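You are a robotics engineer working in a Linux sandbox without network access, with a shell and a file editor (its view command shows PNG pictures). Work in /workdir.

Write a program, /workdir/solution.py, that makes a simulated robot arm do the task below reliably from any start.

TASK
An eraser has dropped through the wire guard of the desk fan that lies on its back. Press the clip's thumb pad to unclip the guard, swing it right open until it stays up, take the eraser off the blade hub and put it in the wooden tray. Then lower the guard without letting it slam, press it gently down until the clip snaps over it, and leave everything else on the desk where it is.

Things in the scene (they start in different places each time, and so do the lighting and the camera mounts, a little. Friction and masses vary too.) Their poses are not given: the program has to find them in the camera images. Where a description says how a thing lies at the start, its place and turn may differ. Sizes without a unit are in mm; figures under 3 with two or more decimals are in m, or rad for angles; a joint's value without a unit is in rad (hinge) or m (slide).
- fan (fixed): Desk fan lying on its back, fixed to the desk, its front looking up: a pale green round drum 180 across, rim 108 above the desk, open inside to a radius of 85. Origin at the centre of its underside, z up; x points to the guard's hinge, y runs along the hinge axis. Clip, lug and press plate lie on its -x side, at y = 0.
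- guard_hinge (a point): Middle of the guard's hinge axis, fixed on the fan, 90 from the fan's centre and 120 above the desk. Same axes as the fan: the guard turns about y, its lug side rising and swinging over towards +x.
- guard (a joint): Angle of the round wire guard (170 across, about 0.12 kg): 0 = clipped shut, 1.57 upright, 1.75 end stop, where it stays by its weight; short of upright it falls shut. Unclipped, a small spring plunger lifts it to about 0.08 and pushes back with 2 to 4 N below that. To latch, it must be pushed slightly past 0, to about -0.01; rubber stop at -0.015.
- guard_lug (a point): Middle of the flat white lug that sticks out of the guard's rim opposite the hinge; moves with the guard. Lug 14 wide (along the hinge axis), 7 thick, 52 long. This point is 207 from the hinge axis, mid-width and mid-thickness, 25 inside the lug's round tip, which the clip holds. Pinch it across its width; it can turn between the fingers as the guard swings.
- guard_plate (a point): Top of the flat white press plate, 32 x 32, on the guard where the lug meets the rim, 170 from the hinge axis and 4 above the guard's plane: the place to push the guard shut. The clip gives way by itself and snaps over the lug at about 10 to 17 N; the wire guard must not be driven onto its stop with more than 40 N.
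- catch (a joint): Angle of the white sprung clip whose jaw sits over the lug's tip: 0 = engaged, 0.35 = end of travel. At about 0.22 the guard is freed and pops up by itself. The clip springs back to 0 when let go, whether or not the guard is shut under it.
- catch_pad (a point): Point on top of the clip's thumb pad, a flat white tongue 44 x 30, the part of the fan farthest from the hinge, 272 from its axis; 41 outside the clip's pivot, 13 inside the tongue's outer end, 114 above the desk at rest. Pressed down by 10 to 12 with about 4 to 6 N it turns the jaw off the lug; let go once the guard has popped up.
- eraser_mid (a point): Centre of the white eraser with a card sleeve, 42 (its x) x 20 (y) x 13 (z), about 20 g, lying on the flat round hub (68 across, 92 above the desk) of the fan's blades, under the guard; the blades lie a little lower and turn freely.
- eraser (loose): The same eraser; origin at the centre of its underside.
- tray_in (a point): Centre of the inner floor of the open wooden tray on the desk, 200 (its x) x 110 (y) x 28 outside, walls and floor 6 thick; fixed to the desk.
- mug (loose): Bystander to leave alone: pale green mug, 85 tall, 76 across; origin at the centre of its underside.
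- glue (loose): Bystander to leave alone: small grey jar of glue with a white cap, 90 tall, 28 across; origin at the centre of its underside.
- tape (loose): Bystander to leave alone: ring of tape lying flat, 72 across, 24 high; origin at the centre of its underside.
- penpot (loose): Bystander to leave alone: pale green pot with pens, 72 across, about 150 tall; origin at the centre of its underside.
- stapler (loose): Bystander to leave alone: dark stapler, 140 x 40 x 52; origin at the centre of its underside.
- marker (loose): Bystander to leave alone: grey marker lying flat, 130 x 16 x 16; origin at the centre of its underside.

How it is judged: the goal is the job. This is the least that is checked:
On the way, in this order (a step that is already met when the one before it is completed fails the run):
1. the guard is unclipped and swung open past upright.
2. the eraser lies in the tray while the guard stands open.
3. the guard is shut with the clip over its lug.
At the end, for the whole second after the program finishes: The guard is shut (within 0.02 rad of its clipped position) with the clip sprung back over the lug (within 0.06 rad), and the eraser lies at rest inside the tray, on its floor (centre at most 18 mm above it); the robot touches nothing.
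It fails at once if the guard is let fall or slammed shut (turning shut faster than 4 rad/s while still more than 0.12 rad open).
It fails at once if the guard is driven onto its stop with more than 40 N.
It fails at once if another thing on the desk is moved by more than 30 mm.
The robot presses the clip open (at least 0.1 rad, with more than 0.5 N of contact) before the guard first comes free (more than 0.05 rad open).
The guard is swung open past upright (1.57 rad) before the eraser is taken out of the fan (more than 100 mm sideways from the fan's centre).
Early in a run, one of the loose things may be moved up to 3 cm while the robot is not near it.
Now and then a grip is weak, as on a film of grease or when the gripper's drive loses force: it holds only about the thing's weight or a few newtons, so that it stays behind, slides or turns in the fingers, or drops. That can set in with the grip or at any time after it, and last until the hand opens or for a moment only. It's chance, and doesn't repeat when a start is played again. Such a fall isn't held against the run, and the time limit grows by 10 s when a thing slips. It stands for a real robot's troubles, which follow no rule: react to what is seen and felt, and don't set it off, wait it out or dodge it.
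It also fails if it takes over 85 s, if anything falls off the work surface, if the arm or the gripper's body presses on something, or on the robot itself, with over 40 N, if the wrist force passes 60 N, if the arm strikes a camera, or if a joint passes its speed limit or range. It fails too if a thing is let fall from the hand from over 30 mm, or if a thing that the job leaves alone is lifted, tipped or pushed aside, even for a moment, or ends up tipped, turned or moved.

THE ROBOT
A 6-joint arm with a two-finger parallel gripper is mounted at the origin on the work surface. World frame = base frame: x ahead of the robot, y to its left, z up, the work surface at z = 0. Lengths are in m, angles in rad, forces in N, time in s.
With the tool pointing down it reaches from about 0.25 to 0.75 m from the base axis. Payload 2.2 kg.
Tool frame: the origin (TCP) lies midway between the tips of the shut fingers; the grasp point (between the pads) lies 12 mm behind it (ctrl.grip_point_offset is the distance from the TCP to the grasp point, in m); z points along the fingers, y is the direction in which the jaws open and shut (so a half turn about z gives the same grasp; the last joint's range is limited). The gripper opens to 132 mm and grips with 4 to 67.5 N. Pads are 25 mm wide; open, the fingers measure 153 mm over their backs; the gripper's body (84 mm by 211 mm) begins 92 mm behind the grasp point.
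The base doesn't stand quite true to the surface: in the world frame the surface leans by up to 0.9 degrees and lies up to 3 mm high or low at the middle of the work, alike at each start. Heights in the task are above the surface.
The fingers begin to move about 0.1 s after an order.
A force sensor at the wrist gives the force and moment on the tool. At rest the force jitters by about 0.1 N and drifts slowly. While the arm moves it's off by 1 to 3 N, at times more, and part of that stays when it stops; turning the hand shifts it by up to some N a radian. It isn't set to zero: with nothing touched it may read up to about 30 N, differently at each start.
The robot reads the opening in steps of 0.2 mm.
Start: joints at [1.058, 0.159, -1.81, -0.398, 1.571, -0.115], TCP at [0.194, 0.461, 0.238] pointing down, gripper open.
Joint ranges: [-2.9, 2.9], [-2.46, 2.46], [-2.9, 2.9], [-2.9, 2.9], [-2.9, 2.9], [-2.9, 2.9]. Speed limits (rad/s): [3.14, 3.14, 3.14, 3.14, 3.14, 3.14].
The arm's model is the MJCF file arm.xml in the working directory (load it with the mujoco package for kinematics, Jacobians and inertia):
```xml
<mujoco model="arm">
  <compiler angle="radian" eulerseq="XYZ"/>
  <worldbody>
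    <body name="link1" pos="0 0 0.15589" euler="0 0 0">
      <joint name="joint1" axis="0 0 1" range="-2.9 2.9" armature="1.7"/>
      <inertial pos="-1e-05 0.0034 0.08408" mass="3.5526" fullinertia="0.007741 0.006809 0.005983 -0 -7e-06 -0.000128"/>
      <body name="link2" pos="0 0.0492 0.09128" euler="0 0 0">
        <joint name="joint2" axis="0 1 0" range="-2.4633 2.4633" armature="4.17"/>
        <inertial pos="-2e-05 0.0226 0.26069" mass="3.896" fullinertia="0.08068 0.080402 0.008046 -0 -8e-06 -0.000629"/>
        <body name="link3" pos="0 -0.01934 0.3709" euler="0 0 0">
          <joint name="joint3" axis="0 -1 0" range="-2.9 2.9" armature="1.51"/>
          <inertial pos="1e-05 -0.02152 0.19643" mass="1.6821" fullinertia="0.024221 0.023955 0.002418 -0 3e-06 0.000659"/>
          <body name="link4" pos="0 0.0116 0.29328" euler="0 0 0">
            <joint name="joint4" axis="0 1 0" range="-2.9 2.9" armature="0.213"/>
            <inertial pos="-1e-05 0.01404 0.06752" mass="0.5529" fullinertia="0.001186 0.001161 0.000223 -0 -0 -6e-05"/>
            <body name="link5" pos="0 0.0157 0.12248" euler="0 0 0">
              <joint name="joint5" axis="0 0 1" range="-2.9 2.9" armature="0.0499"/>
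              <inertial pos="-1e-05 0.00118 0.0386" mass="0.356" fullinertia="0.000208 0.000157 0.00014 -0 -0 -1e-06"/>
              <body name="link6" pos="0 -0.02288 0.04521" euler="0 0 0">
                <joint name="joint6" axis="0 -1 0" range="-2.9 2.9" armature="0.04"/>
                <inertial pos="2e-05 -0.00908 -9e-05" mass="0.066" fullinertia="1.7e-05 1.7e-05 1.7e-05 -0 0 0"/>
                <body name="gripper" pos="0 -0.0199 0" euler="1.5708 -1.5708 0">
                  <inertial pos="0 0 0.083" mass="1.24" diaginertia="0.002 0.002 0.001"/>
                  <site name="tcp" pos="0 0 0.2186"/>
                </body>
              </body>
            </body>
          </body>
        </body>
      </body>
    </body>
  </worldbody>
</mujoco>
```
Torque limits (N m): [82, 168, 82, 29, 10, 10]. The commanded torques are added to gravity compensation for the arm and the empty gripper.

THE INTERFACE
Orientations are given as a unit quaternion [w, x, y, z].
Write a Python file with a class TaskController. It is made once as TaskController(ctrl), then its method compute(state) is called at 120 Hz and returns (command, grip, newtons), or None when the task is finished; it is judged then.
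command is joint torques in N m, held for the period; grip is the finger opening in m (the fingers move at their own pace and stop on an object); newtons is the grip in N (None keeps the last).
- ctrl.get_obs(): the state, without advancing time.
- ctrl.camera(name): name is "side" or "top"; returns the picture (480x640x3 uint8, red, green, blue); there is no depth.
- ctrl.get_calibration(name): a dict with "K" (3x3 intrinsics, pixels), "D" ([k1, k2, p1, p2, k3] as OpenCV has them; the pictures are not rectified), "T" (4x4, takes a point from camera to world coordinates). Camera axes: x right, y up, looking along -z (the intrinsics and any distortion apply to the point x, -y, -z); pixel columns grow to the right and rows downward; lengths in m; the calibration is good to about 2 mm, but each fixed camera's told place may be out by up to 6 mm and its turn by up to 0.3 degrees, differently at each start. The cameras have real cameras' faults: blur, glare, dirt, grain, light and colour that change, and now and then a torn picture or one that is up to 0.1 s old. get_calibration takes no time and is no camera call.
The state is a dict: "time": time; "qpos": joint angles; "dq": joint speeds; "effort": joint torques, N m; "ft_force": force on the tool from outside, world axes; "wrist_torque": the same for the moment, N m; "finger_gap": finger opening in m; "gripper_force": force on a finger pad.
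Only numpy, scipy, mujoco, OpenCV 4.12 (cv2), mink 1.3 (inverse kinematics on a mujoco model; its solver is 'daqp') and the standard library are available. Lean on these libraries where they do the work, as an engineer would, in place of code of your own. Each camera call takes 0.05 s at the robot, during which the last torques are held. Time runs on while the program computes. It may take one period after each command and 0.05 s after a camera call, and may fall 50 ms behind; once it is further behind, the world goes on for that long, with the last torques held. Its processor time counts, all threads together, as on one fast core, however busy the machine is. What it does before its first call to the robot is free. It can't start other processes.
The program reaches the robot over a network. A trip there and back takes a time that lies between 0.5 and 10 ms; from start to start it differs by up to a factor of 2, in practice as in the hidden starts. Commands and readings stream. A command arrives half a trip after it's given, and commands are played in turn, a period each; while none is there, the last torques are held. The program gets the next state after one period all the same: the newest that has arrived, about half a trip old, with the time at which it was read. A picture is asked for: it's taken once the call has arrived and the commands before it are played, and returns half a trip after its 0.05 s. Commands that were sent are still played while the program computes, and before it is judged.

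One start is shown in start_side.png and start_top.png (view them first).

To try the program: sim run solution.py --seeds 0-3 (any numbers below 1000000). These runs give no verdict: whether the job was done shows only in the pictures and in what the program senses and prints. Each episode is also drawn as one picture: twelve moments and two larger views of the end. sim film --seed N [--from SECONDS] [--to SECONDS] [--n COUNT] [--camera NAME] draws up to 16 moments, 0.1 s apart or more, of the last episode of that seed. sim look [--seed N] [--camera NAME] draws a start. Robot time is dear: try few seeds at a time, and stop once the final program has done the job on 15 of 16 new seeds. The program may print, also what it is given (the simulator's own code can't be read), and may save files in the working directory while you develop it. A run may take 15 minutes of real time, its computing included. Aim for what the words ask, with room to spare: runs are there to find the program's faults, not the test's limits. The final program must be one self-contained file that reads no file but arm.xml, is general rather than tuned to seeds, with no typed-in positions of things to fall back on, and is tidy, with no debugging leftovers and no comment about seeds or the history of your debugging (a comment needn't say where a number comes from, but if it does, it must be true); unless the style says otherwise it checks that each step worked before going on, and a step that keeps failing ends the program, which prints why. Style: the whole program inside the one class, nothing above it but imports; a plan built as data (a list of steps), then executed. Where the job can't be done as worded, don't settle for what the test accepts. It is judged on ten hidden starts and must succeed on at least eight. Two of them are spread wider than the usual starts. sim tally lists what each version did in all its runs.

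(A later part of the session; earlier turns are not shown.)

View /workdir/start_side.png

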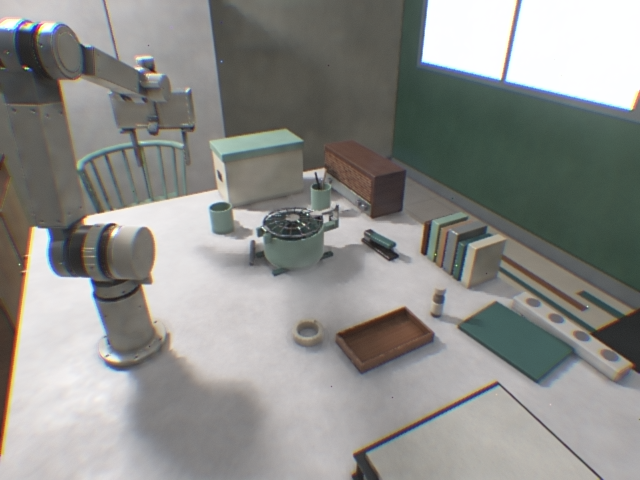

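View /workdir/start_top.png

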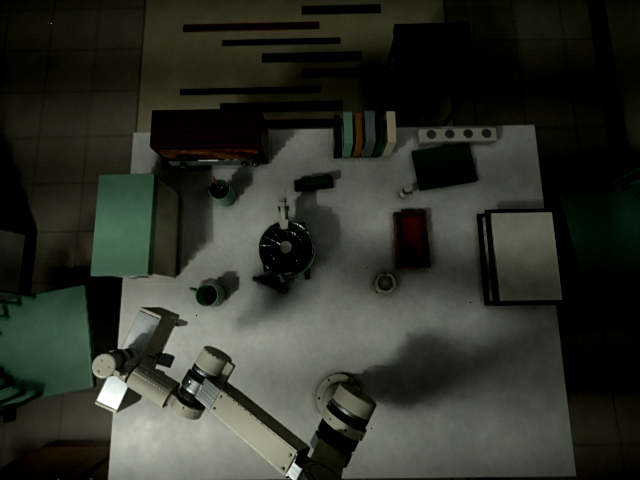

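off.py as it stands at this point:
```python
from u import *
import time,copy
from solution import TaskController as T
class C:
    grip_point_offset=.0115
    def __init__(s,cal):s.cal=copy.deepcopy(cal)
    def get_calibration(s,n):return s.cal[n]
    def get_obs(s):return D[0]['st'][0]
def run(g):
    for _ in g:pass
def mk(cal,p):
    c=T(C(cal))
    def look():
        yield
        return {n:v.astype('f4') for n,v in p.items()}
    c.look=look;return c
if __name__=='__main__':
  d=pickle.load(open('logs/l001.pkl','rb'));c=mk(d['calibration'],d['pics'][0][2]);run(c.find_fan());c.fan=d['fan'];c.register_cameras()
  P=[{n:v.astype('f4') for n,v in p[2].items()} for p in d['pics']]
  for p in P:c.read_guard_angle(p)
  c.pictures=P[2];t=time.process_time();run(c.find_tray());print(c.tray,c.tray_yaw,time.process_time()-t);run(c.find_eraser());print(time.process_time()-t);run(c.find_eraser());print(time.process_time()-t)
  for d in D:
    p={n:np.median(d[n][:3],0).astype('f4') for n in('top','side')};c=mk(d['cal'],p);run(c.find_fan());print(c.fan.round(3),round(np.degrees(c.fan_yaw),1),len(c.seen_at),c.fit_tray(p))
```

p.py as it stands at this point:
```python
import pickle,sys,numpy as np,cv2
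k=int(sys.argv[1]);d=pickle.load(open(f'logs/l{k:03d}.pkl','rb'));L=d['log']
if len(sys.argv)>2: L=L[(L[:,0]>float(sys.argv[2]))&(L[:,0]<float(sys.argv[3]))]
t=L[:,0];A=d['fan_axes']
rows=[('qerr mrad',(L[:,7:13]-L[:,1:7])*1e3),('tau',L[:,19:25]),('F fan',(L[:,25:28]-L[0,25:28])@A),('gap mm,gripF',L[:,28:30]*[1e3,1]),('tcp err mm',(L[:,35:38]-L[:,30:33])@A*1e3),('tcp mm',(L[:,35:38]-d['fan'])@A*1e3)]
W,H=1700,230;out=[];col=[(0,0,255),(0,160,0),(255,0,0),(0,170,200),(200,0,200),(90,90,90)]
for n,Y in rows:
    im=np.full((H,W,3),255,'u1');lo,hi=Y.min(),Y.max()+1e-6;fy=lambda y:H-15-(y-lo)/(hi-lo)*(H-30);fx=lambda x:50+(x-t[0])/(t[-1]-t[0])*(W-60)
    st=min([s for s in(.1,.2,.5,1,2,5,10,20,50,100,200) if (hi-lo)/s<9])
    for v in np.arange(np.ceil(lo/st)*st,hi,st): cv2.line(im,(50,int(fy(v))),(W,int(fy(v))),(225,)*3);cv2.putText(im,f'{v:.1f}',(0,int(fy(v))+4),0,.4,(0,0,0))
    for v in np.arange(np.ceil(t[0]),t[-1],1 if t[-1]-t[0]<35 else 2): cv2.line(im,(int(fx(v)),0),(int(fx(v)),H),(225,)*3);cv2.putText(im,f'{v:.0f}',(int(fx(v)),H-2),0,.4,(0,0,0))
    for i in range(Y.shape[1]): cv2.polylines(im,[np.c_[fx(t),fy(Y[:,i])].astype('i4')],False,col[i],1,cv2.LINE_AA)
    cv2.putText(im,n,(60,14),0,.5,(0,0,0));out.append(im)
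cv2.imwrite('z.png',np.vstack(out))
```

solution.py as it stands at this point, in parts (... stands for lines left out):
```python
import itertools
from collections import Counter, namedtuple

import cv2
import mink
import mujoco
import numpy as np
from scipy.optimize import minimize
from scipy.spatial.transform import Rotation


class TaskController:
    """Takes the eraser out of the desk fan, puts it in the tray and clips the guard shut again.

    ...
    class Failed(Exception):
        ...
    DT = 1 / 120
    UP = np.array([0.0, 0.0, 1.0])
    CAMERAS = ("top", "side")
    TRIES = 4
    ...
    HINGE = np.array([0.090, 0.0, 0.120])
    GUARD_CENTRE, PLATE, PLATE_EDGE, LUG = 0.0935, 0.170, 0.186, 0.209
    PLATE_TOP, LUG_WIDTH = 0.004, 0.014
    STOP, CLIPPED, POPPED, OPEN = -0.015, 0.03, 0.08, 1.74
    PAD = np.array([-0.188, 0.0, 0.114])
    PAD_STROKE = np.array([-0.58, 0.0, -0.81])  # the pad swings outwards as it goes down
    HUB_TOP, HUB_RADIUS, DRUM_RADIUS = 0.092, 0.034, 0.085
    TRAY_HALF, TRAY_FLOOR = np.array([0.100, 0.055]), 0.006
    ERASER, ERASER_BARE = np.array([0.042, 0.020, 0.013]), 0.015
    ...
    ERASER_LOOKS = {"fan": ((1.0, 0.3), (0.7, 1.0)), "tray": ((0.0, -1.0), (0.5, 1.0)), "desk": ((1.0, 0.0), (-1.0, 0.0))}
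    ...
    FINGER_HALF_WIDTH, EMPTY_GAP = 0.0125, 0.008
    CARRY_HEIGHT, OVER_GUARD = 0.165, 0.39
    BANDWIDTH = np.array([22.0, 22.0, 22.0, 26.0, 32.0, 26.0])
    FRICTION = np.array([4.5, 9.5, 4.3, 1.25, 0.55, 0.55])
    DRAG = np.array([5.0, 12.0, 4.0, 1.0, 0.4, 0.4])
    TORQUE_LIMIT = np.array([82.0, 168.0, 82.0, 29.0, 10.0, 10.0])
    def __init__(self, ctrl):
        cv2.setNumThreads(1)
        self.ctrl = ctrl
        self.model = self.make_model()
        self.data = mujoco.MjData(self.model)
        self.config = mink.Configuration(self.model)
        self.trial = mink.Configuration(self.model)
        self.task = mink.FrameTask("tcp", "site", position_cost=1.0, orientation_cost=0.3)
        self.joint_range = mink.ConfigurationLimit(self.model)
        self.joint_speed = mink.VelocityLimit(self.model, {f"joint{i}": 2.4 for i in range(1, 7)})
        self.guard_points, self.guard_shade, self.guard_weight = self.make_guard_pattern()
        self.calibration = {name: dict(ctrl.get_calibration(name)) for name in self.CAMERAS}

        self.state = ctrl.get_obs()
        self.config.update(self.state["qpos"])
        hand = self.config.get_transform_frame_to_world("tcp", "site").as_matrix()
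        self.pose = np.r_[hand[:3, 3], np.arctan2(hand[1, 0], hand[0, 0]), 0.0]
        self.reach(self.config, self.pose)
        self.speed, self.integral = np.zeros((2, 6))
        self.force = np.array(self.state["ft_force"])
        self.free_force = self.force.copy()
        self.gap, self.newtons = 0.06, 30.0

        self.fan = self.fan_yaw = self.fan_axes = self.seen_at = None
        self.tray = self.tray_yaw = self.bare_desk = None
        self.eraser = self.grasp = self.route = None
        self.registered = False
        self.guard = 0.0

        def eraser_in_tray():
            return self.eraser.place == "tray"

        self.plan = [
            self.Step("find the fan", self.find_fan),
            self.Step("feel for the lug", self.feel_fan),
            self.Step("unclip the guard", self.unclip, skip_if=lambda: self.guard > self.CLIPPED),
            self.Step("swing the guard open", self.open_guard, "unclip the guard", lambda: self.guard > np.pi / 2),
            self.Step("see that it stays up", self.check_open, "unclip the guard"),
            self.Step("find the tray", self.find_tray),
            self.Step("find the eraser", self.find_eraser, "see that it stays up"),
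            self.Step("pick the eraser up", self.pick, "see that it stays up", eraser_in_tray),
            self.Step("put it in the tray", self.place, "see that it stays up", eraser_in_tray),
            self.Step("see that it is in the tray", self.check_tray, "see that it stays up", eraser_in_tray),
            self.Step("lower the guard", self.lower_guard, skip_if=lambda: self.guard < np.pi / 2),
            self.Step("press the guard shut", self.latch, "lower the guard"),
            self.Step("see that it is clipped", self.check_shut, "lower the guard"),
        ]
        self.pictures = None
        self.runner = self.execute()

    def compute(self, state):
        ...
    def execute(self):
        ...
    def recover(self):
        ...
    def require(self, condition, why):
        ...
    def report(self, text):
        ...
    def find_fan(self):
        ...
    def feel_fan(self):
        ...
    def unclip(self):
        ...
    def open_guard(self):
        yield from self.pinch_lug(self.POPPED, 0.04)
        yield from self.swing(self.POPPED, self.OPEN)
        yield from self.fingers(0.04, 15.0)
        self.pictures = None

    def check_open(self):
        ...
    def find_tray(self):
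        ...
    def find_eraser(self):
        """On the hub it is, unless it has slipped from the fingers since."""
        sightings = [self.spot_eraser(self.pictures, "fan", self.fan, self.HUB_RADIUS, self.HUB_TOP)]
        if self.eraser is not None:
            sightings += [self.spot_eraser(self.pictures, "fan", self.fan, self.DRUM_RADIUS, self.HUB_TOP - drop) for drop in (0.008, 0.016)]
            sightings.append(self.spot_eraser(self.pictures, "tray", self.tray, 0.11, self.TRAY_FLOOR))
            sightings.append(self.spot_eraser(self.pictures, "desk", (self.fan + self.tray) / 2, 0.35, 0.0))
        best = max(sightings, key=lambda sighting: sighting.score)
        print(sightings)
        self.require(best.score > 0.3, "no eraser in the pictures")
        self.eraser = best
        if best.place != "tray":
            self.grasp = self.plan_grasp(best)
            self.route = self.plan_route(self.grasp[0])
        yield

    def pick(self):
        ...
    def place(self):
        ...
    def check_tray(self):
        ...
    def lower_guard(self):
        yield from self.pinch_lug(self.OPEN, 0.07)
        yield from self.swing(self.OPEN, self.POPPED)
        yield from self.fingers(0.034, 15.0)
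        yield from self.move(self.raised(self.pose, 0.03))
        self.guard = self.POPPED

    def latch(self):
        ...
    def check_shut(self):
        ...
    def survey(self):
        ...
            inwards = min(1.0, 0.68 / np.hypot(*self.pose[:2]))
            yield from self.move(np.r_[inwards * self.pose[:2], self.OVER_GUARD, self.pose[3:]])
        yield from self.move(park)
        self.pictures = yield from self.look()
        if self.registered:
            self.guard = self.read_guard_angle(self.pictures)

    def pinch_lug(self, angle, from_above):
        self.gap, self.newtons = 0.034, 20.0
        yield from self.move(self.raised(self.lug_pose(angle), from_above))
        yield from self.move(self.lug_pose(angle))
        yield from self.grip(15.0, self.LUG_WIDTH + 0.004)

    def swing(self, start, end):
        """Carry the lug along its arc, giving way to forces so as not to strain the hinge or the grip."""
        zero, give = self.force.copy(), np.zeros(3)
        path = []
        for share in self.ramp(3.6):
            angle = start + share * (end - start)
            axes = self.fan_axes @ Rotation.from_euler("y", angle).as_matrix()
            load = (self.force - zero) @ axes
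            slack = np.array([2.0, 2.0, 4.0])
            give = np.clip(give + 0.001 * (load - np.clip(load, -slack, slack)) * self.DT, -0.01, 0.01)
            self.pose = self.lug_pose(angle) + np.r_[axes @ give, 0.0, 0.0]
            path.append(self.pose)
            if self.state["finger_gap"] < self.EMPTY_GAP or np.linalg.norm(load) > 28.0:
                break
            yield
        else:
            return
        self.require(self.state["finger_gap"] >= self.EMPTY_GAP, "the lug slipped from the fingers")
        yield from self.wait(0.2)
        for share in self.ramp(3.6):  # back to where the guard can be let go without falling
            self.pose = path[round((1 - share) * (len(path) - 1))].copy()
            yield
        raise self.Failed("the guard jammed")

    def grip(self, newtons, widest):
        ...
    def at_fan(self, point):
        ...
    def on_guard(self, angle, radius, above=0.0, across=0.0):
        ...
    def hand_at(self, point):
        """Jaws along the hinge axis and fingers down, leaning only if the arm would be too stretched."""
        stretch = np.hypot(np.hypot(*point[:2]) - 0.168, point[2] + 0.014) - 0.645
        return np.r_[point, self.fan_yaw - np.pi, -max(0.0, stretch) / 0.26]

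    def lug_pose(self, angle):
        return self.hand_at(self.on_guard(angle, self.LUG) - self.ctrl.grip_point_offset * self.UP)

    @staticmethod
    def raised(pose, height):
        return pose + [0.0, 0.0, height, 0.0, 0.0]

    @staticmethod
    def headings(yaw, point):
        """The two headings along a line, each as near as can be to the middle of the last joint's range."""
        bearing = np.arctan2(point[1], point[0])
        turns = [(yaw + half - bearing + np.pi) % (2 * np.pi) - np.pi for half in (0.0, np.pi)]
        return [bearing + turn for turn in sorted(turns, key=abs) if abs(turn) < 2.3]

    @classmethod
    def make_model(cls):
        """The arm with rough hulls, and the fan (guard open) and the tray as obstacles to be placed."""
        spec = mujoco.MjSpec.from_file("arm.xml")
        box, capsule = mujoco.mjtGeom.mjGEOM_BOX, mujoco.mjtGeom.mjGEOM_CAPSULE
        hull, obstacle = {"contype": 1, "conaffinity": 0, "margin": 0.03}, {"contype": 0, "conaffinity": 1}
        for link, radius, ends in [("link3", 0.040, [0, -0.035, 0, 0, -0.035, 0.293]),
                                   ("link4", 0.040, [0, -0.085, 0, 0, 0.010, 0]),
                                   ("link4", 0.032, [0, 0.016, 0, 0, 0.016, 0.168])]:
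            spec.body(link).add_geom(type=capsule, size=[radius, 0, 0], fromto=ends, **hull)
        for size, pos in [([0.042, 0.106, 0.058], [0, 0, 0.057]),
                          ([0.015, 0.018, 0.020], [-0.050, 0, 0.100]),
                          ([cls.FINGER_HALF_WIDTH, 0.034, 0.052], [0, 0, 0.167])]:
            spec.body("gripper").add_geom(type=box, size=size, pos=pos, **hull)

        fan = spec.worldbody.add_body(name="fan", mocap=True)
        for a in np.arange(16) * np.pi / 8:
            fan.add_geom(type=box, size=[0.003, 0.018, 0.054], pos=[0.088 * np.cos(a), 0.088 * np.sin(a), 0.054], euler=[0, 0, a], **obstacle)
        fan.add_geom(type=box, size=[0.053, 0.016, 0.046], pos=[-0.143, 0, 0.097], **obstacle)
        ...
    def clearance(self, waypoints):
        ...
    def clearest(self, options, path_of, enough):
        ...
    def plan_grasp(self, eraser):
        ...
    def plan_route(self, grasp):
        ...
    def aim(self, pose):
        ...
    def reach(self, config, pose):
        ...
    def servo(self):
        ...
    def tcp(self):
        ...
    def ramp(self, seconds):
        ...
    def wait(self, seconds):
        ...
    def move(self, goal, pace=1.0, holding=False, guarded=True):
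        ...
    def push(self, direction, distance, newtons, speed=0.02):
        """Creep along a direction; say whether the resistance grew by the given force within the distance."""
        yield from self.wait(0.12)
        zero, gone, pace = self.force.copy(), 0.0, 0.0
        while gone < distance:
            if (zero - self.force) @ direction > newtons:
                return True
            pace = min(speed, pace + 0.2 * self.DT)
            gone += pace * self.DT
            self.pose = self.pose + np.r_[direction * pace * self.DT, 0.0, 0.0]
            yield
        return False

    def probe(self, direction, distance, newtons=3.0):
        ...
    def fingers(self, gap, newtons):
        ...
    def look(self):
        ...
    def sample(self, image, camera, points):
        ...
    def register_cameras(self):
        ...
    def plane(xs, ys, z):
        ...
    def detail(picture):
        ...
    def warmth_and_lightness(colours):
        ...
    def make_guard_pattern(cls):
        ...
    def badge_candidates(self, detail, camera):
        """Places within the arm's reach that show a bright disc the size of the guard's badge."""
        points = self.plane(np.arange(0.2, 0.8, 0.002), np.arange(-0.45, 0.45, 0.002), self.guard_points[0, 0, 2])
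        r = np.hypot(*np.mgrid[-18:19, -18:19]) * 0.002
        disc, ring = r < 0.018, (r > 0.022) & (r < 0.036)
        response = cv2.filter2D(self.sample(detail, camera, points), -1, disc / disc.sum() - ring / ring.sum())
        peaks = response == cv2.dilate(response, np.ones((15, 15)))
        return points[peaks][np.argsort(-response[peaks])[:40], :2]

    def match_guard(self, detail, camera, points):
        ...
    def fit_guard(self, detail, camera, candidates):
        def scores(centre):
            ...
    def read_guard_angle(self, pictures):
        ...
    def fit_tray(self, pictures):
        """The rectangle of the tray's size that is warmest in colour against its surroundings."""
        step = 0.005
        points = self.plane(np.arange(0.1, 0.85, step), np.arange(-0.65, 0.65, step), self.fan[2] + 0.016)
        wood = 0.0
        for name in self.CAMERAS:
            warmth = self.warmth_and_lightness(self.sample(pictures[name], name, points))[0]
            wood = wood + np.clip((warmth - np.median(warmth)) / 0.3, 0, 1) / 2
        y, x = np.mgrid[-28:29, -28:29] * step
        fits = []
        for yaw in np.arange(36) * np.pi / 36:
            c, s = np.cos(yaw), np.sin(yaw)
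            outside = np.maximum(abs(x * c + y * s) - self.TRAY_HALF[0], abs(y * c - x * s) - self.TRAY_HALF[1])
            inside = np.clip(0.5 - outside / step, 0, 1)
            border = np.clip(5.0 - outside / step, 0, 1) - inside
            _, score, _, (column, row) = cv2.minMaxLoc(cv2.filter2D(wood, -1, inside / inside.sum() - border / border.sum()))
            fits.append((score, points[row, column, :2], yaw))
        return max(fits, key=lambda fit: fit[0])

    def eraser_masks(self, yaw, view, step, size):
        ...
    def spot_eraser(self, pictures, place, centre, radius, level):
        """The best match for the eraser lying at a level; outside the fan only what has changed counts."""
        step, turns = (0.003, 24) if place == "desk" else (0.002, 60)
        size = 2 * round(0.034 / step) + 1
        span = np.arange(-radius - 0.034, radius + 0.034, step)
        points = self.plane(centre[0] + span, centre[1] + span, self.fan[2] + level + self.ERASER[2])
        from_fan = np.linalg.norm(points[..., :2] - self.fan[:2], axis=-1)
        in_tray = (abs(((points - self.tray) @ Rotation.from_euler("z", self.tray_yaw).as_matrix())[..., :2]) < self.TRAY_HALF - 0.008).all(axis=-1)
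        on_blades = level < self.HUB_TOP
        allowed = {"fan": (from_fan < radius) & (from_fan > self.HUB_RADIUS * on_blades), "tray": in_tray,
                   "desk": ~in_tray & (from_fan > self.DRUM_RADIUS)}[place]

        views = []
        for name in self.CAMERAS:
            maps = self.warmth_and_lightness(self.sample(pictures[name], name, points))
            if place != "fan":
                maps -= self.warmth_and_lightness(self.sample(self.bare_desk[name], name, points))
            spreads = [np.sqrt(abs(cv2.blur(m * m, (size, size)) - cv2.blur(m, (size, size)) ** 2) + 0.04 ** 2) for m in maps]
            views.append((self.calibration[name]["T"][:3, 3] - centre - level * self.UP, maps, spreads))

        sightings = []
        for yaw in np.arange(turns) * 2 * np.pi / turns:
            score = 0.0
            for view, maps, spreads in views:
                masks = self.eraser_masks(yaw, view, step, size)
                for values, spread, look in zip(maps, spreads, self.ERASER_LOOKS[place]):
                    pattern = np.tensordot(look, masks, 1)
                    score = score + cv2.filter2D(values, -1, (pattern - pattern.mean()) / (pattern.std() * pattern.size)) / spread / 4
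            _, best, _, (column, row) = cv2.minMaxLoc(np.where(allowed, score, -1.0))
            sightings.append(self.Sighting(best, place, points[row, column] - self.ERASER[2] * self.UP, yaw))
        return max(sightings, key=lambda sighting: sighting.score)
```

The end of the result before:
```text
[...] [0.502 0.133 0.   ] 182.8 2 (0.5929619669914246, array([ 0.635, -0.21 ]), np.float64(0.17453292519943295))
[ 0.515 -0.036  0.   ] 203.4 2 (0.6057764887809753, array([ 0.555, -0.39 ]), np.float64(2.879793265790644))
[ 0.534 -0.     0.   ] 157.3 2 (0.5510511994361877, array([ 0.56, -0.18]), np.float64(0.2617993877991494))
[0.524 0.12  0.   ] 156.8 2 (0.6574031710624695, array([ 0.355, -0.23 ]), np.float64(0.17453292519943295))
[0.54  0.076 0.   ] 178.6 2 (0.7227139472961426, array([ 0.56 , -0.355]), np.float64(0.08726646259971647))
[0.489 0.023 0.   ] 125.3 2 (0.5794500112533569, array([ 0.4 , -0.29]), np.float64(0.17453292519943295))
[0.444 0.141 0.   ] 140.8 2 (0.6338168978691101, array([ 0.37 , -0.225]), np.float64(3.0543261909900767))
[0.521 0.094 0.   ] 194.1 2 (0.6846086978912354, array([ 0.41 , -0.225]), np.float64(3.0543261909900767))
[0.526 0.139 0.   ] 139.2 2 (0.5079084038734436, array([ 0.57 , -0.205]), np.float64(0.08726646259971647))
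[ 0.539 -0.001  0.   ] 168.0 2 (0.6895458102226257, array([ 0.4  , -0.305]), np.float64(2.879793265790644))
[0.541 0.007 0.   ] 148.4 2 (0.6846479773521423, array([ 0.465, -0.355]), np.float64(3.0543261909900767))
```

```bash
cd /workdir; cat > pr.py <<'E'
from off import *
import cProfile,pstats
d=pickle.load(open('logs/l001.pkl','rb'));c=mk(d['calibration'],d['pics'][0][2]);run(c.find_fan());c.fan=d['fan'];c.register_cameras()
c.pictures={n:v.astype('f4') for n,v in d['pics'][2][2].items()};run(c.find_tray());run(c.find_eraser())
cProfile.run('run(c.find_eraser())','pr');pstats.Stats('pr').sort_stats('tottime').print_stats(6)
E
OMP_NUM_THREADS=1 python pr.py | tail -14
```

```text
         100577 function calls (100542 primitive calls) in 10.893 seconds

   Ordered by: internal time
   List reduced from 244 to 6 due to restriction <6>

   ncalls  tottime  percall  cumtime  percall filename:lineno(function)
     1056    9.936    0.009    9.936    0.009 {filter2D}
        5    0.229    0.046   10.784    2.157 /workdir/solution.py:698(spot_eraser)
      528    0.171    0.000    0.284    0.001 /workdir/solution.py:685(eraser_masks)
```

```bash
cd /workdir; python - <<'E'
s=open('solution.py').read()
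def rep(a,b):
    global s
    assert s.count(a)==1,a
    s=s.replace(a,b)
rep("from scipy.optimize","from scipy import fft\nfrom scipy.optimize")
rep("""    @staticmethod
    def detail(""","""    @staticmethod
    def matcher(maps, size):
        \"\"\"A function that slides square patterns of the given odd size over the maps.\"\"\"
        rows, columns = maps.shape[-2:]
        shape = [fft.next_fast_len(n + size, real=True) for n in (rows, columns)]
        spectrum = fft.rfft2((maps - maps.mean(axis=(-2, -1), keepdims=True)).astype(np.float32), shape)

        def slide(patterns):
            full = fft.irfft2(spectrum * fft.rfft2(patterns[..., ::-1, ::-1].astype(np.float32), shape), shape)
            return full[..., size // 2:size // 2 + rows, size // 2:size // 2 + columns]

        return slide

    @staticmethod
    def camera_shares(pictures):
        \"\"\"How much each camera's colours count: less for a very dark picture.\"\"\"
        light = {name: min(1.0, picture[::8, ::8].mean() / 50 + 0.01) for name, picture in pictures.items()}
        return {name: value / sum(light.values()) for name, value in light.items()}

    @staticmethod
    def detail(""")
rep("cv2.filter2D(self.sample(detail, camera, points), -1, disc / disc.sum() - ring / ring.sum())","self.matcher(self.sample(detail, camera, points), len(r))(disc / disc.sum() - ring / ring.sum())")
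rep("""        for name in self.CAMERAS:
            warmth =""","""        for name, share in self.camera_shares(pictures).items():
            warmth =""")
rep("wood + np.clip((warmth - np.median(warmth)) / 0.3, 0, 1) / 2","wood + share * np.clip((warmth - np.median(warmth)) / 0.3, 0, 1)")
rep("        fits = []\n","        slide, fits = self.matcher(wood, len(x)), []\n")
rep("cv2.filter2D(wood, -1, inside / inside.sum() - border / border.sum())","slide(inside / inside.sum() - border / border.sum())")
rep("""        for name in self.CAMERAS:
            maps =""","""        for name, share in self.camera_shares(pictures).items():
            maps =""")
rep("""centre - level * self.UP, maps, spreads))""","""centre - level * self.UP, self.matcher(maps, size), share / np.array(spreads)))""")
a=s.index("            for view, maps, spreads in views");b=s.index("            _, best, _")
s=s[:a]+"""            for view, slide, scale in views:
                patterns = np.tensordot(self.ERASER_LOOKS[place], self.eraser_masks(yaw, view, step, size), 1)
                patterns = np.array([(p - p.mean()) / (p.std() * p.size) for p in patterns])
                score = score + (scale * slide(patterns)).mean(axis=0)
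"""+s[b:]
open('solution.py','w').write(s)
E
OMP_NUM_THREADS=1 python off.py | head -22|cut -c1-300; ./go 1-2
```

```text
guard 0.5888763674707449 3.469446951953614e-18
guard 0.4204196022693053 0.08000000000000002
guard 0.07349540991314048 0.0050000000000000044
guard 0.3199952232085753 3.469446951953614e-18
[ 0.525      -0.305       0.00102792] 0.08726646259971647 0.057891841
[Sighting(score=0.7797675132751465, place='fan', point=array([0.56101186, 0.09074829, 0.09302792]), yaw=np.float64(5.654866776461628))]
room 4 0.03 (array([ 0.56029462,  0.0912694 ,  0.09972193, -0.62831853,  0.3       ]), np.float64(0.02))
room 1 0.03 [array([ 0.56029462,  0.0912694 ,  0.16602792, -0.62831853,  0.3       ]), array([ 0.525     , -0.305     ,  0.16602792, -1.48352986,  0.15      ]), array([ 0.525     , -0.305     ,  0.01202792, -1.48352986,  0.15      ])]
0.2534159090000001
[Sighting(score=0.7797675132751465, place='fan', point=array([0.56101186, 0.09074829, 0.09302792]), yaw=np.float64(5.654866776461628)), Sighting(score=0.2598722279071808, place='fan', point=array([0.49401186, 0.03774829, 0.08502792]), yaw=np.float64(2.4085543677521746)), Sighting(score=0.32409113645
room 4 0.03 (array([ 0.56029462,  0.0912694 ,  0.09972193, -0.62831853,  0.3       ]), np.float64(0.02))
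room 1 0.03 [array([ 0.56029462,  0.0912694 ,  0.16602792, -0.62831853,  0.3       ]), array([ 0.525     , -0.305     ,  0.16602792, -1.48352986,  0.15      ]), array([ 0.525     , -0.305     ,  0.01202792, -1.48352986,  0.15      ])]
1.3939679020000004
[0.544 0.155 0.   ] 150.3 2 (0.6736354231834412, array([ 0.56 , -0.365]), np.float64(2.879793265790644))
[0.55  0.092 0.   ] 177.0 2 (0.6503238081932068, array([ 0.525, -0.3  ]), np.float64(0.0))
[ 0.481 -0.011  0.   ] 126.9 2 (0.5406941771507263, array([ 0.52 , -0.335]), np.float64(2.9670597283903604))
[0.557 0.019 0.   ] 137.5 2 (0.634179949760437, array([ 0.53, -0.25]), np.float64(0.0))
[ 0.516 -0.011  0.   ] 177.9 2 (0.6962988972663879, array([ 0.55 , -0.325]), np.float64(2.9670597283903604))
[0.51  0.093 0.   ] 208.7 2 (0.7236927151679993, array([ 0.42 , -0.275]), np.float64(0.0))
[0.496 0.13  0.   ] 178.2 2 (0.6469740867614746, array([ 0.39 , -0.305]), np.float64(0.2617993877991494))
[0.534 0.159 0.   ] 148.0 2 (0.7005403637886047, array([ 0.49 , -0.375]), np.float64(3.0543261909900767))
[0.512 0.114 0.   ] 208.1 2 (0.4722156524658203, array([ 0.405, -0.345]), np.float64(3.0543261909900767))
seed 1: stopped at 0.00 s: the program stopped with an error, or used up its computing time (0.0 s)
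  peaks (forces smoothed over 0.04 s; joint_speed as a share of its limit): {'wrist_N': 0.0, 'joint_speed': 0.0}
  printed:
    Traceback (most recent call last):
      File "/workdir/dev.py", line 766, in compute
        s.log.append(np.r_[st['time'],st['qpos'],qr,st['dq'],r[0],st['ft_force'],st['finger_gap'],st['gripper_force'],pr,s.tcp(),s.speed_ref,s.gap,s.newtons])
                                                                                                                                 ^^^^^^^^^^^
    AttributeError: 'TaskController' object has no attribute 'speed_ref'
seed 2: stopped at 0.00 s: the program stopped with an error, or used up its computing time (0.0 s)
  peaks (forces smoothed over 0.04 s; joint_speed as a share of its limit): {'wrist_N': 0.0, 'joint_speed': 0.0}
  printed:
    Traceback (most recent call last):
      File "/workdir/dev.py", line 766, in compute
        s.log.append(np.r_[st['time'],st['qpos'],qr,st['dq'],r[0],st['ft_force'],st['finger_gap'],st['gripper_force'],pr,s.tcp(),s.speed_ref,s.gap,s.newtons])
                                                                                                                                 ^^^^^^^^^^^
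    AttributeError: 'TaskController' object has no attribute 'speed_ref'
2 run
```

```bash
cd /workdir; sed -i 's/s.speed_ref/s.speed/' wrap.txt; ./go 1-2 | cut -c1-260
```

```text
seed 1: ran (48.13 s, 0.37 s of it while the program computed)
  peaks (forces smoothed over 0.04 s; joint_speed as a share of its limit): {'wrist_N': 15.09, 'joint_speed': 0.49}
  printed:
      0.6 s  find the fan: done
     10.4 s  feel for the lug: done
     13.6 s  unclip the guard: done
     19.1 s  swing the guard open: done
    guard 0.073871137127345 0.0050000000000000044
     21.4 s  see that it stays up: done
     21.4 s  find the tray: done
    [Sighting(score=0.7797078490257263, place='fan', point=array([0.56101688, 0.09076591, 0.09150764]), yaw=np.float64(5.654866776461628))]
    room 4 0.03 (array([ 0.56029963,  0.09128702,  0.09820164, -0.62831853,  0.3       ]), np.float64(0.02))
    room 1 0.03 [array([ 0.56029963,  0.09128702,  0.16450764, -0.62831853,  0.3       ]), array([ 0.525     , -0.305     ,  0.16450764, -1.48352986,  0.15      ]), array([ 0.525     , -0.305     ,  0.01050764, -1.48352986,  0.15      ])]
     21.6 s  find the eraser: done
     25.8 s  pick the eraser up: done
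     31.3 s  put it in the tray: done
    Sighting(score=0.47226682305336, place='tray', point=array([ 0.527     , -0.301     ,  0.00550764]), yaw=np.float64(4.71238898038469))
     34.6 s  see that it is in the tray: done
     40.2 s  lower the guard: done
     43.6 s  press the guard shut: done
    guard 0.5972559292867969 3.469446951953614e-18
     46.8 s  see that it is clipped: done
     46.8 s  the eraser is in the tray and the guard is clipped shut
    log 2
seed 2: ran (48.48 s, 0.32 s of it while the program computed)
  peaks (forces smoothed over 0.04 s; joint_speed as a share of its limit): {'wrist_N': 27.76, 'joint_speed': 0.54}
  printed:
      0.6 s  find the fan: done
     11.0 s  feel for the lug: done
     14.3 s  unclip the guard: done
     19.7 s  swing the guard open: done
    guard 0.03486059133652131 -0.02
     21.9 s  see that it stays up: done
     22.0 s  find the tray: done
    [Sighting(score=0.7966093420982361, place='fan', point=array([ 0.47280228, -0.01641072,  0.09024502]), yaw=np.float64(2.6179938779914944))]
    room 1 0.02085597729652866 (array([ 0.47280228, -0.01641072,  0.09324502, -0.52359878,  0.        ]), np.float64(0.02))
    room 1 0.02253997094256327 [array([ 0.47280228, -0.01641072,  0.16324502, -0.52359878,  0.        ]), array([ 0.515     , -0.335     ,  0.16324502, -1.74532925,  0.        ]), array([ 0.515     , -0.335     ,  0.00924502, -1.74532925,  0.        ])]
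     22.0 s  find the eraser: done
     26.2 s  pick the eraser up: done
     31.7 s  put it in the tray: done
    Sighting(score=0.7063339948654175, place='tray', point=array([ 0.515     , -0.335     ,  0.00424502]), yaw=np.float64(1.3613568165555772))
     35.1 s  see that it is in the tray: done
     40.7 s  lower the guard: done
     44.1 s  press the guard shut: done
    guard 0.5771176309375288 3.469446951953614e-18
     47.1 s  see that it is clipped: done
     47.1 s  the eraser is in the tray and the guard is clipped shut
    log 3
seed 1 drawn, picture: /workdir/pics/film_30_1.png
seed 2 drawn, picture: /workdir/pics/film_30_2.png
2 run
```

```bash
cd /workdir; python p.py 3
```

View /workdir/z.png

View /workdir/pics/film_30_2.png

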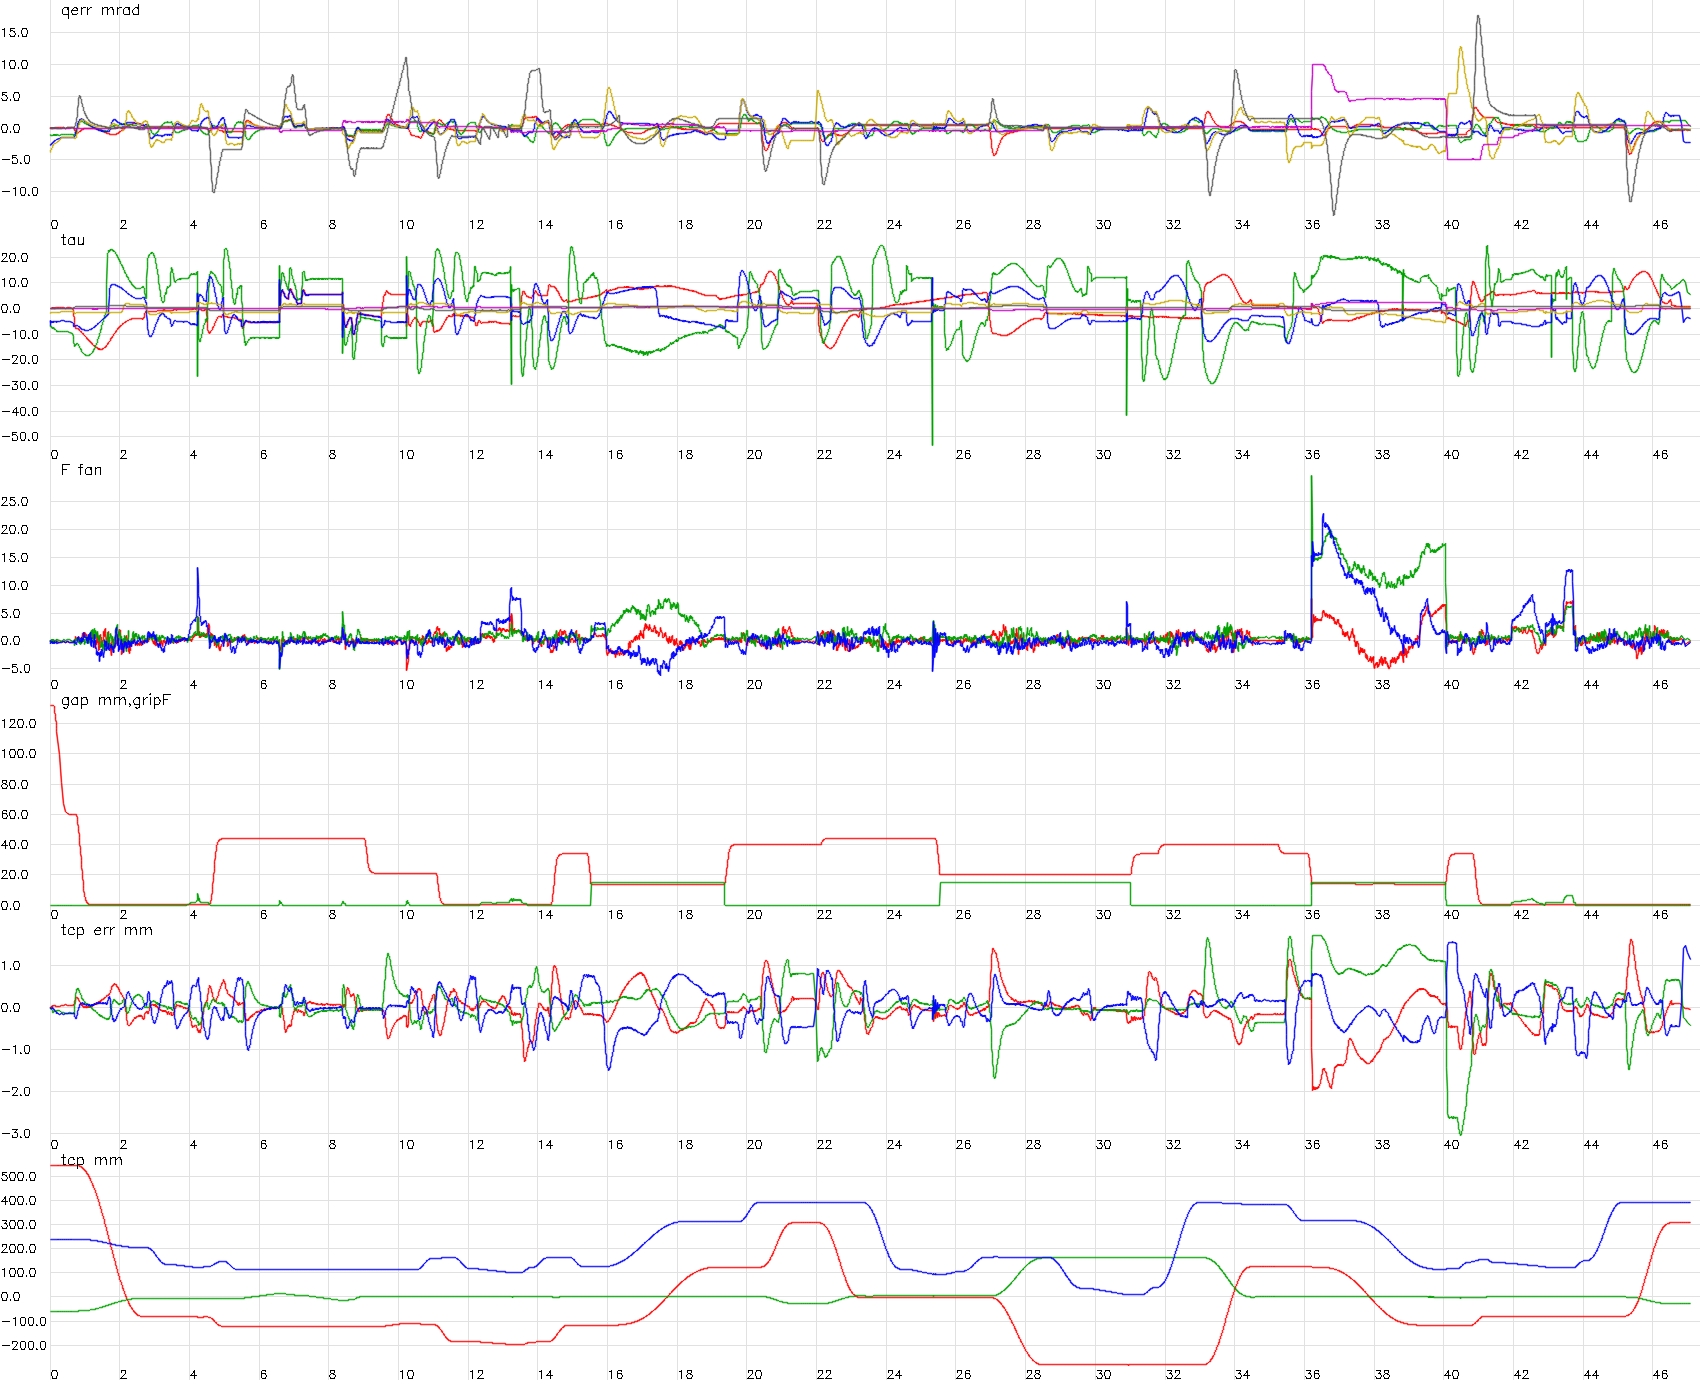

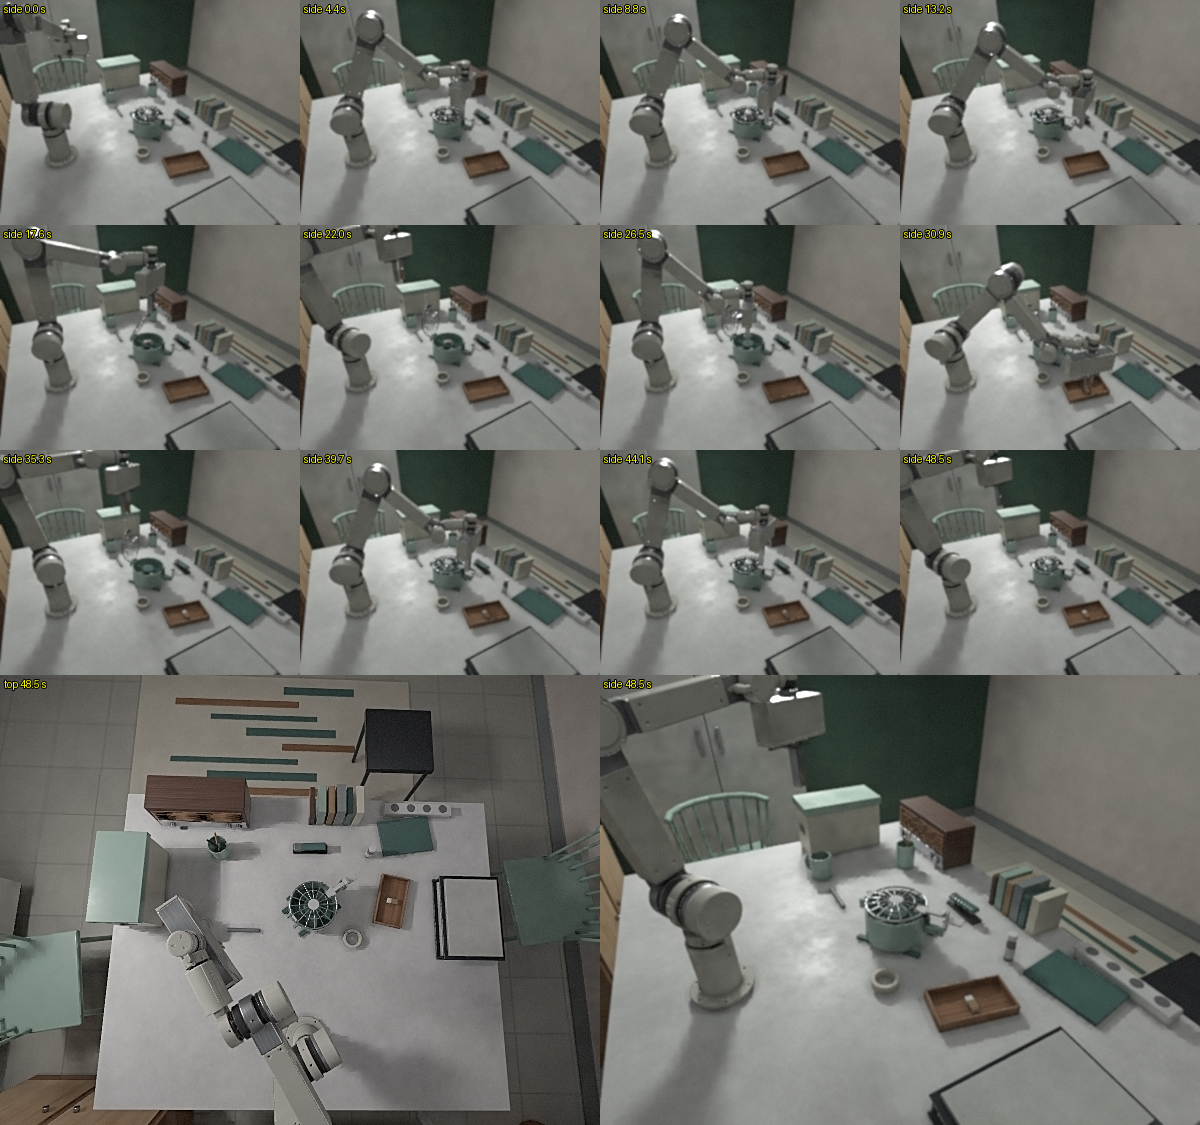

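```bash
cd /workdir; cat > ed.py <<'E'
s=open('solution.py').read()
def rep(a,b):
    global s
    assert s.count(a)==1,a
    s=s.replace(a,b)
def save(): open('solution.py','w').write(s)
E
python - <<'E'
exec(open('ed.py').read())
rep("""        yield from self.pinch_lug(self.POPPED, 0.04)
        yield from self.swing(self.POPPED, self.OPEN)
""","""        yield from self.swing(self.POPPED, self.OPEN, approach=0.04)
        self.open_offset = (self.tcp() - self.fan) @ self.fan_axes[:, 1]
""")
rep("""        yield from self.pinch_lug(self.OPEN, 0.07)
        yield from self.swing(self.OPEN, self.POPPED)
""","""        yield from self.swing(self.OPEN, self.POPPED, approach=0.07, offset=self.open_offset)
""")
rep("        self.guard = 0.0\n","        self.guard = 0.0\n        self.open_offset = 0.0  # how far sideways of its nominal place the open guard's lug was felt\n")
a=s.index("    def pinch_lug");b=s.index("        path = []")
s=s[:a]+'''    def swing(self, start, end, approach, offset=0.0):
        """Pinch the lug and carry it along its arc, giving way to forces so as not to strain hinge or grip."""
        give = np.array([0.0, offset, 0.0])
        pinch = self.lug_pose(start) + np.r_[self.fan_axes @ give, 0.0, 0.0]
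        self.gap, self.newtons = 0.03, 20.0
        yield from self.move(self.raised(pinch, approach))
        yield from self.move(pinch)
        yield from self.wait(0.1)
        zero = self.force.copy()
        yield from self.grip(15.0, self.LUG_WIDTH + 0.006)
'''+s[b:]
rep("slack = np.array([2.0, 2.0, 4.0])","slack = np.array([1.5, 1.5, 4.0])")
rep("give + 0.001 * (load","give + 0.0015 * (load")
rep("np.linalg.norm(load) > 28.0","np.linalg.norm(load) > 35.0")
rep("pace = min(speed, pace + 0.2 * self.DT)","pace = min(speed, pace + 0.2 * self.DT, np.sqrt(0.4 * (distance - gone)))")
rep("best.score > 0.3,","best.score > 0.4,")
save()
E
./go 8 | cut -c1-200 | grep -v done;./go 12 | cut -c1-200 | grep -v done; ./go 24-27 | cut -c1-200 | grep -v done
```

```text
seed 8: ran (49.46 s, 0.43 s of it while the program computed)
  peaks (forces smoothed over 0.04 s; joint_speed as a share of its limit): {'wrist_N': 15.03, 'joint_speed': 0.55}
  printed:
    guard 0.06151676534191296 -0.009999999999999998
    [Sighting(score=0.7152169942855835, place='fan', point=array([0.51019233, 0.12020446, 0.09105352]), yaw=np.float64(6.073745796940267))]
    room 6 0.03 (array([ 0.50899578,  0.12045879,  0.09915052, -0.20943951,  0.42      ]), np.float64(0.02))
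    room 3 0.03 [array([ 0.50899578,  0.12045879,  0.16405352, -0.20943951,  0.42      ]), array([ 0.6241101 , -0.04875186,  0.16405352, -0.20943951,  0.42      ]), array([ 0.41      , -0.335     ,  0
    Sighting(score=0.49946004152297974, place='tray', point=array([ 0.412     , -0.329     ,  0.00505352]), yaw=np.float64(4.50294947014537))
    guard 0.5394417594971626 3.469446951953614e-18
     48.1 s  the eraser is in the tray and the guard is clipped shut
    log 4
seed 8 drawn, picture: /workdir/pics/film_31_8.png
1 run
seed 12: ran (48.03 s, 0.5 s of it while the program computed)
  peaks (forces smoothed over 0.04 s; joint_speed as a share of its limit): {'wrist_N': 16.29, 'joint_speed': 0.76}
  printed:
    guard 0.07654082615522077 0.0050000000000000044
    [Sighting(score=0.7499608993530273, place='fan', point=array([0.5266268 , 0.0682698 , 0.09114717]), yaw=np.float64(3.7699111843077517))]
    room 6 0.03 (array([0.52563715, 0.06755077, 0.09924418, 0.62831853, 0.42      ]), np.float64(0.02))
    room 1 0.03 [array([0.52563715, 0.06755077, 0.16414717, 0.62831853, 0.42      ]), array([ 0.59      , -0.22      ,  0.16414717,  1.57079633,  0.15      ]), array([ 0.59      , -0.22      ,  0.0101
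    Sighting(score=0.41720595955848694, place='tray', point=array([ 0.596     , -0.242     ,  0.00514717]), yaw=np.float64(1.8849555921538759))
    guard 0.608673155876764 3.469446951953614e-18
     46.7 s  the eraser is in the tray and the guard is clipped shut
    log 5
seed 12 drawn, picture: /workdir/pics/film_32_12.png
1 run
seed 24: ran (48.81 s, 0.43 s of it while the program computed)
  peaks (forces smoothed over 0.04 s; joint_speed as a share of its limit): {'wrist_N': 15.89, 'joint_speed': 0.49}
  printed:
    guard 0.06191270761873049 3.469446951953614e-18
    [Sighting(score=0.8188300132751465, place='fan', point=array([ 0.54663489, -0.01054152,  0.09151172]), yaw=np.float64(3.8746309394274117))]
    room 6 0.020739605228637353 (array([ 0.54572581, -0.01136006,  0.09960872,  0.73303829,  0.42      ]), np.float64(0.02))
    room 1 0.029428414539432426 [array([ 0.54572581, -0.01136006,  0.16451172,  0.73303829,  0.42      ]), array([ 0.425     , -0.435     ,  0.16451172, -1.57079633,  0.15      ]), array([ 0.425     ,
    Sighting(score=0.6603045463562012, place='tray', point=array([ 0.425     , -0.435     ,  0.00551172]), yaw=np.float64(1.4660765716752369))
    guard 0.5585192834096393 3.469446951953614e-18
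     47.5 s  the eraser is in the tray and the guard is clipped shut
    log 6
seed 25: ran (48.62 s, 0.38 s of it while the program computed)
  peaks (forces smoothed over 0.04 s; joint_speed as a share of its limit): {'wrist_N': 15.89, 'joint_speed': 0.52}
  printed:
    guard 0.01395693427089293 0.08500000000000002
    [Sighting(score=0.6653537154197693, place='fan', point=array([ 0.55944144, -0.0395243 ,  0.09113579]), yaw=np.float64(1.2566370614359172))]
    room 16 0.02566939740580916 (array([ 0.55901507, -0.03938576,  0.09600377, -0.31415927,  0.15      ]), np.float64(0.042))
    room 4 0.0192124914737816 [array([ 0.55901507, -0.03938576,  0.16413579, -0.31415927,  0.15      ]), array([ 0.555     , -0.355     ,  0.16413579, -1.83259571,  0.15      ]), array([ 0.555     , -
    Sighting(score=0.5298299789428711, place='tray', point=array([ 0.583     , -0.359     ,  0.00513579]), yaw=np.float64(2.827433388230814))
    guard 0.5330112001588726 3.469446951953614e-18
     47.3 s  the eraser is in the tray and the guard is clipped shut
    log 8
seed 26: ran (49.19 s, 0.47 s of it while the program computed)
  peaks (forces smoothed over 0.04 s; joint_speed as a share of its limit): {'wrist_N': 15.74, 'joint_speed': 0.73}
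  printed:
    guard 0.07505645188804021 0.15500000000000005
    [Sighting(score=0.6550760269165039, place='fan', point=array([0.50229004, 0.10497538, 0.09086161]), yaw=np.float64(4.71238898038469))]
    room 20 0.03 (array([ 5.01066759e-01,  1.04975378e-01,  9.89586163e-02, -2.77555756e-16,
            4.20000000e-01]), np.float64(0.042))
    room 3 0.03 [array([ 5.01066759e-01,  1.04975378e-01,  1.63861611e-01, -2.77555756e-16,
            4.20000000e-01]), array([ 6.14207813e-01, -6.19809399e-02,  1.63861611e-01, -2.77555756e-16,
            4.20000000e-01]), array([ 0.43      , -0.29      ,  0.16386161,  1.48352986,  0.15      ]), array([ 0.43      , -0.29      ,  0.00986161,  1.48352986,  0.15      ])]
    Sighting(score=0.5037858486175537, place='tray', point=array([ 0.43      , -0.284     ,  0.00486161]), yaw=np.float64(6.178465552059927))
    guard 0.5422433266857505 3.469446951953614e-18
     47.8 s  the eraser is in the tray and the guard is clipped shut
    log 7
seed 27: ran (47.88 s, 0.44 s of it while the program computed)
  peaks (forces smoothed over 0.04 s; joint_speed as a share of its limit): {'wrist_N': 15.34, 'joint_speed': 0.52}
  printed:
    guard 0.05315319668153514 0.15500000000000005
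    [Sighting(score=0.7747947573661804, place='fan', point=array([ 0.49510719, -0.00174917,  0.09057928]), yaw=np.float64(3.7699111843077517))]
    room 8 0.02686584154662107 (array([ 0.49510719, -0.00174917,  0.09357928, -0.9424778 ,  0.        ]), np.float64(0.042))
    room 1 0.03 [array([ 0.49510719, -0.00174917,  0.16357928, -0.9424778 ,  0.        ]), array([ 0.505     , -0.205     ,  0.16357928, -1.83259571,  0.        ]), array([ 0.505     , -0.205     ,  0
    Sighting(score=0.5928600430488586, place='tray', point=array([ 0.507     , -0.203     ,  0.00457928]), yaw=np.float64(2.9321531433504737))
    guard 0.5936407549155156 3.469446951953614e-18
     46.5 s  the eraser is in the tray and the guard is clipped shut
    log 9
seed 24 drawn, picture: /workdir/pics/film_36_24.png
seed 25 drawn, picture: /workdir/pics/film_36_25.png
seed 26 drawn, picture: /workdir/pics/film_36_26.png
seed 27 drawn, picture: /workdir/pics/film_36_27.png
4 run
```

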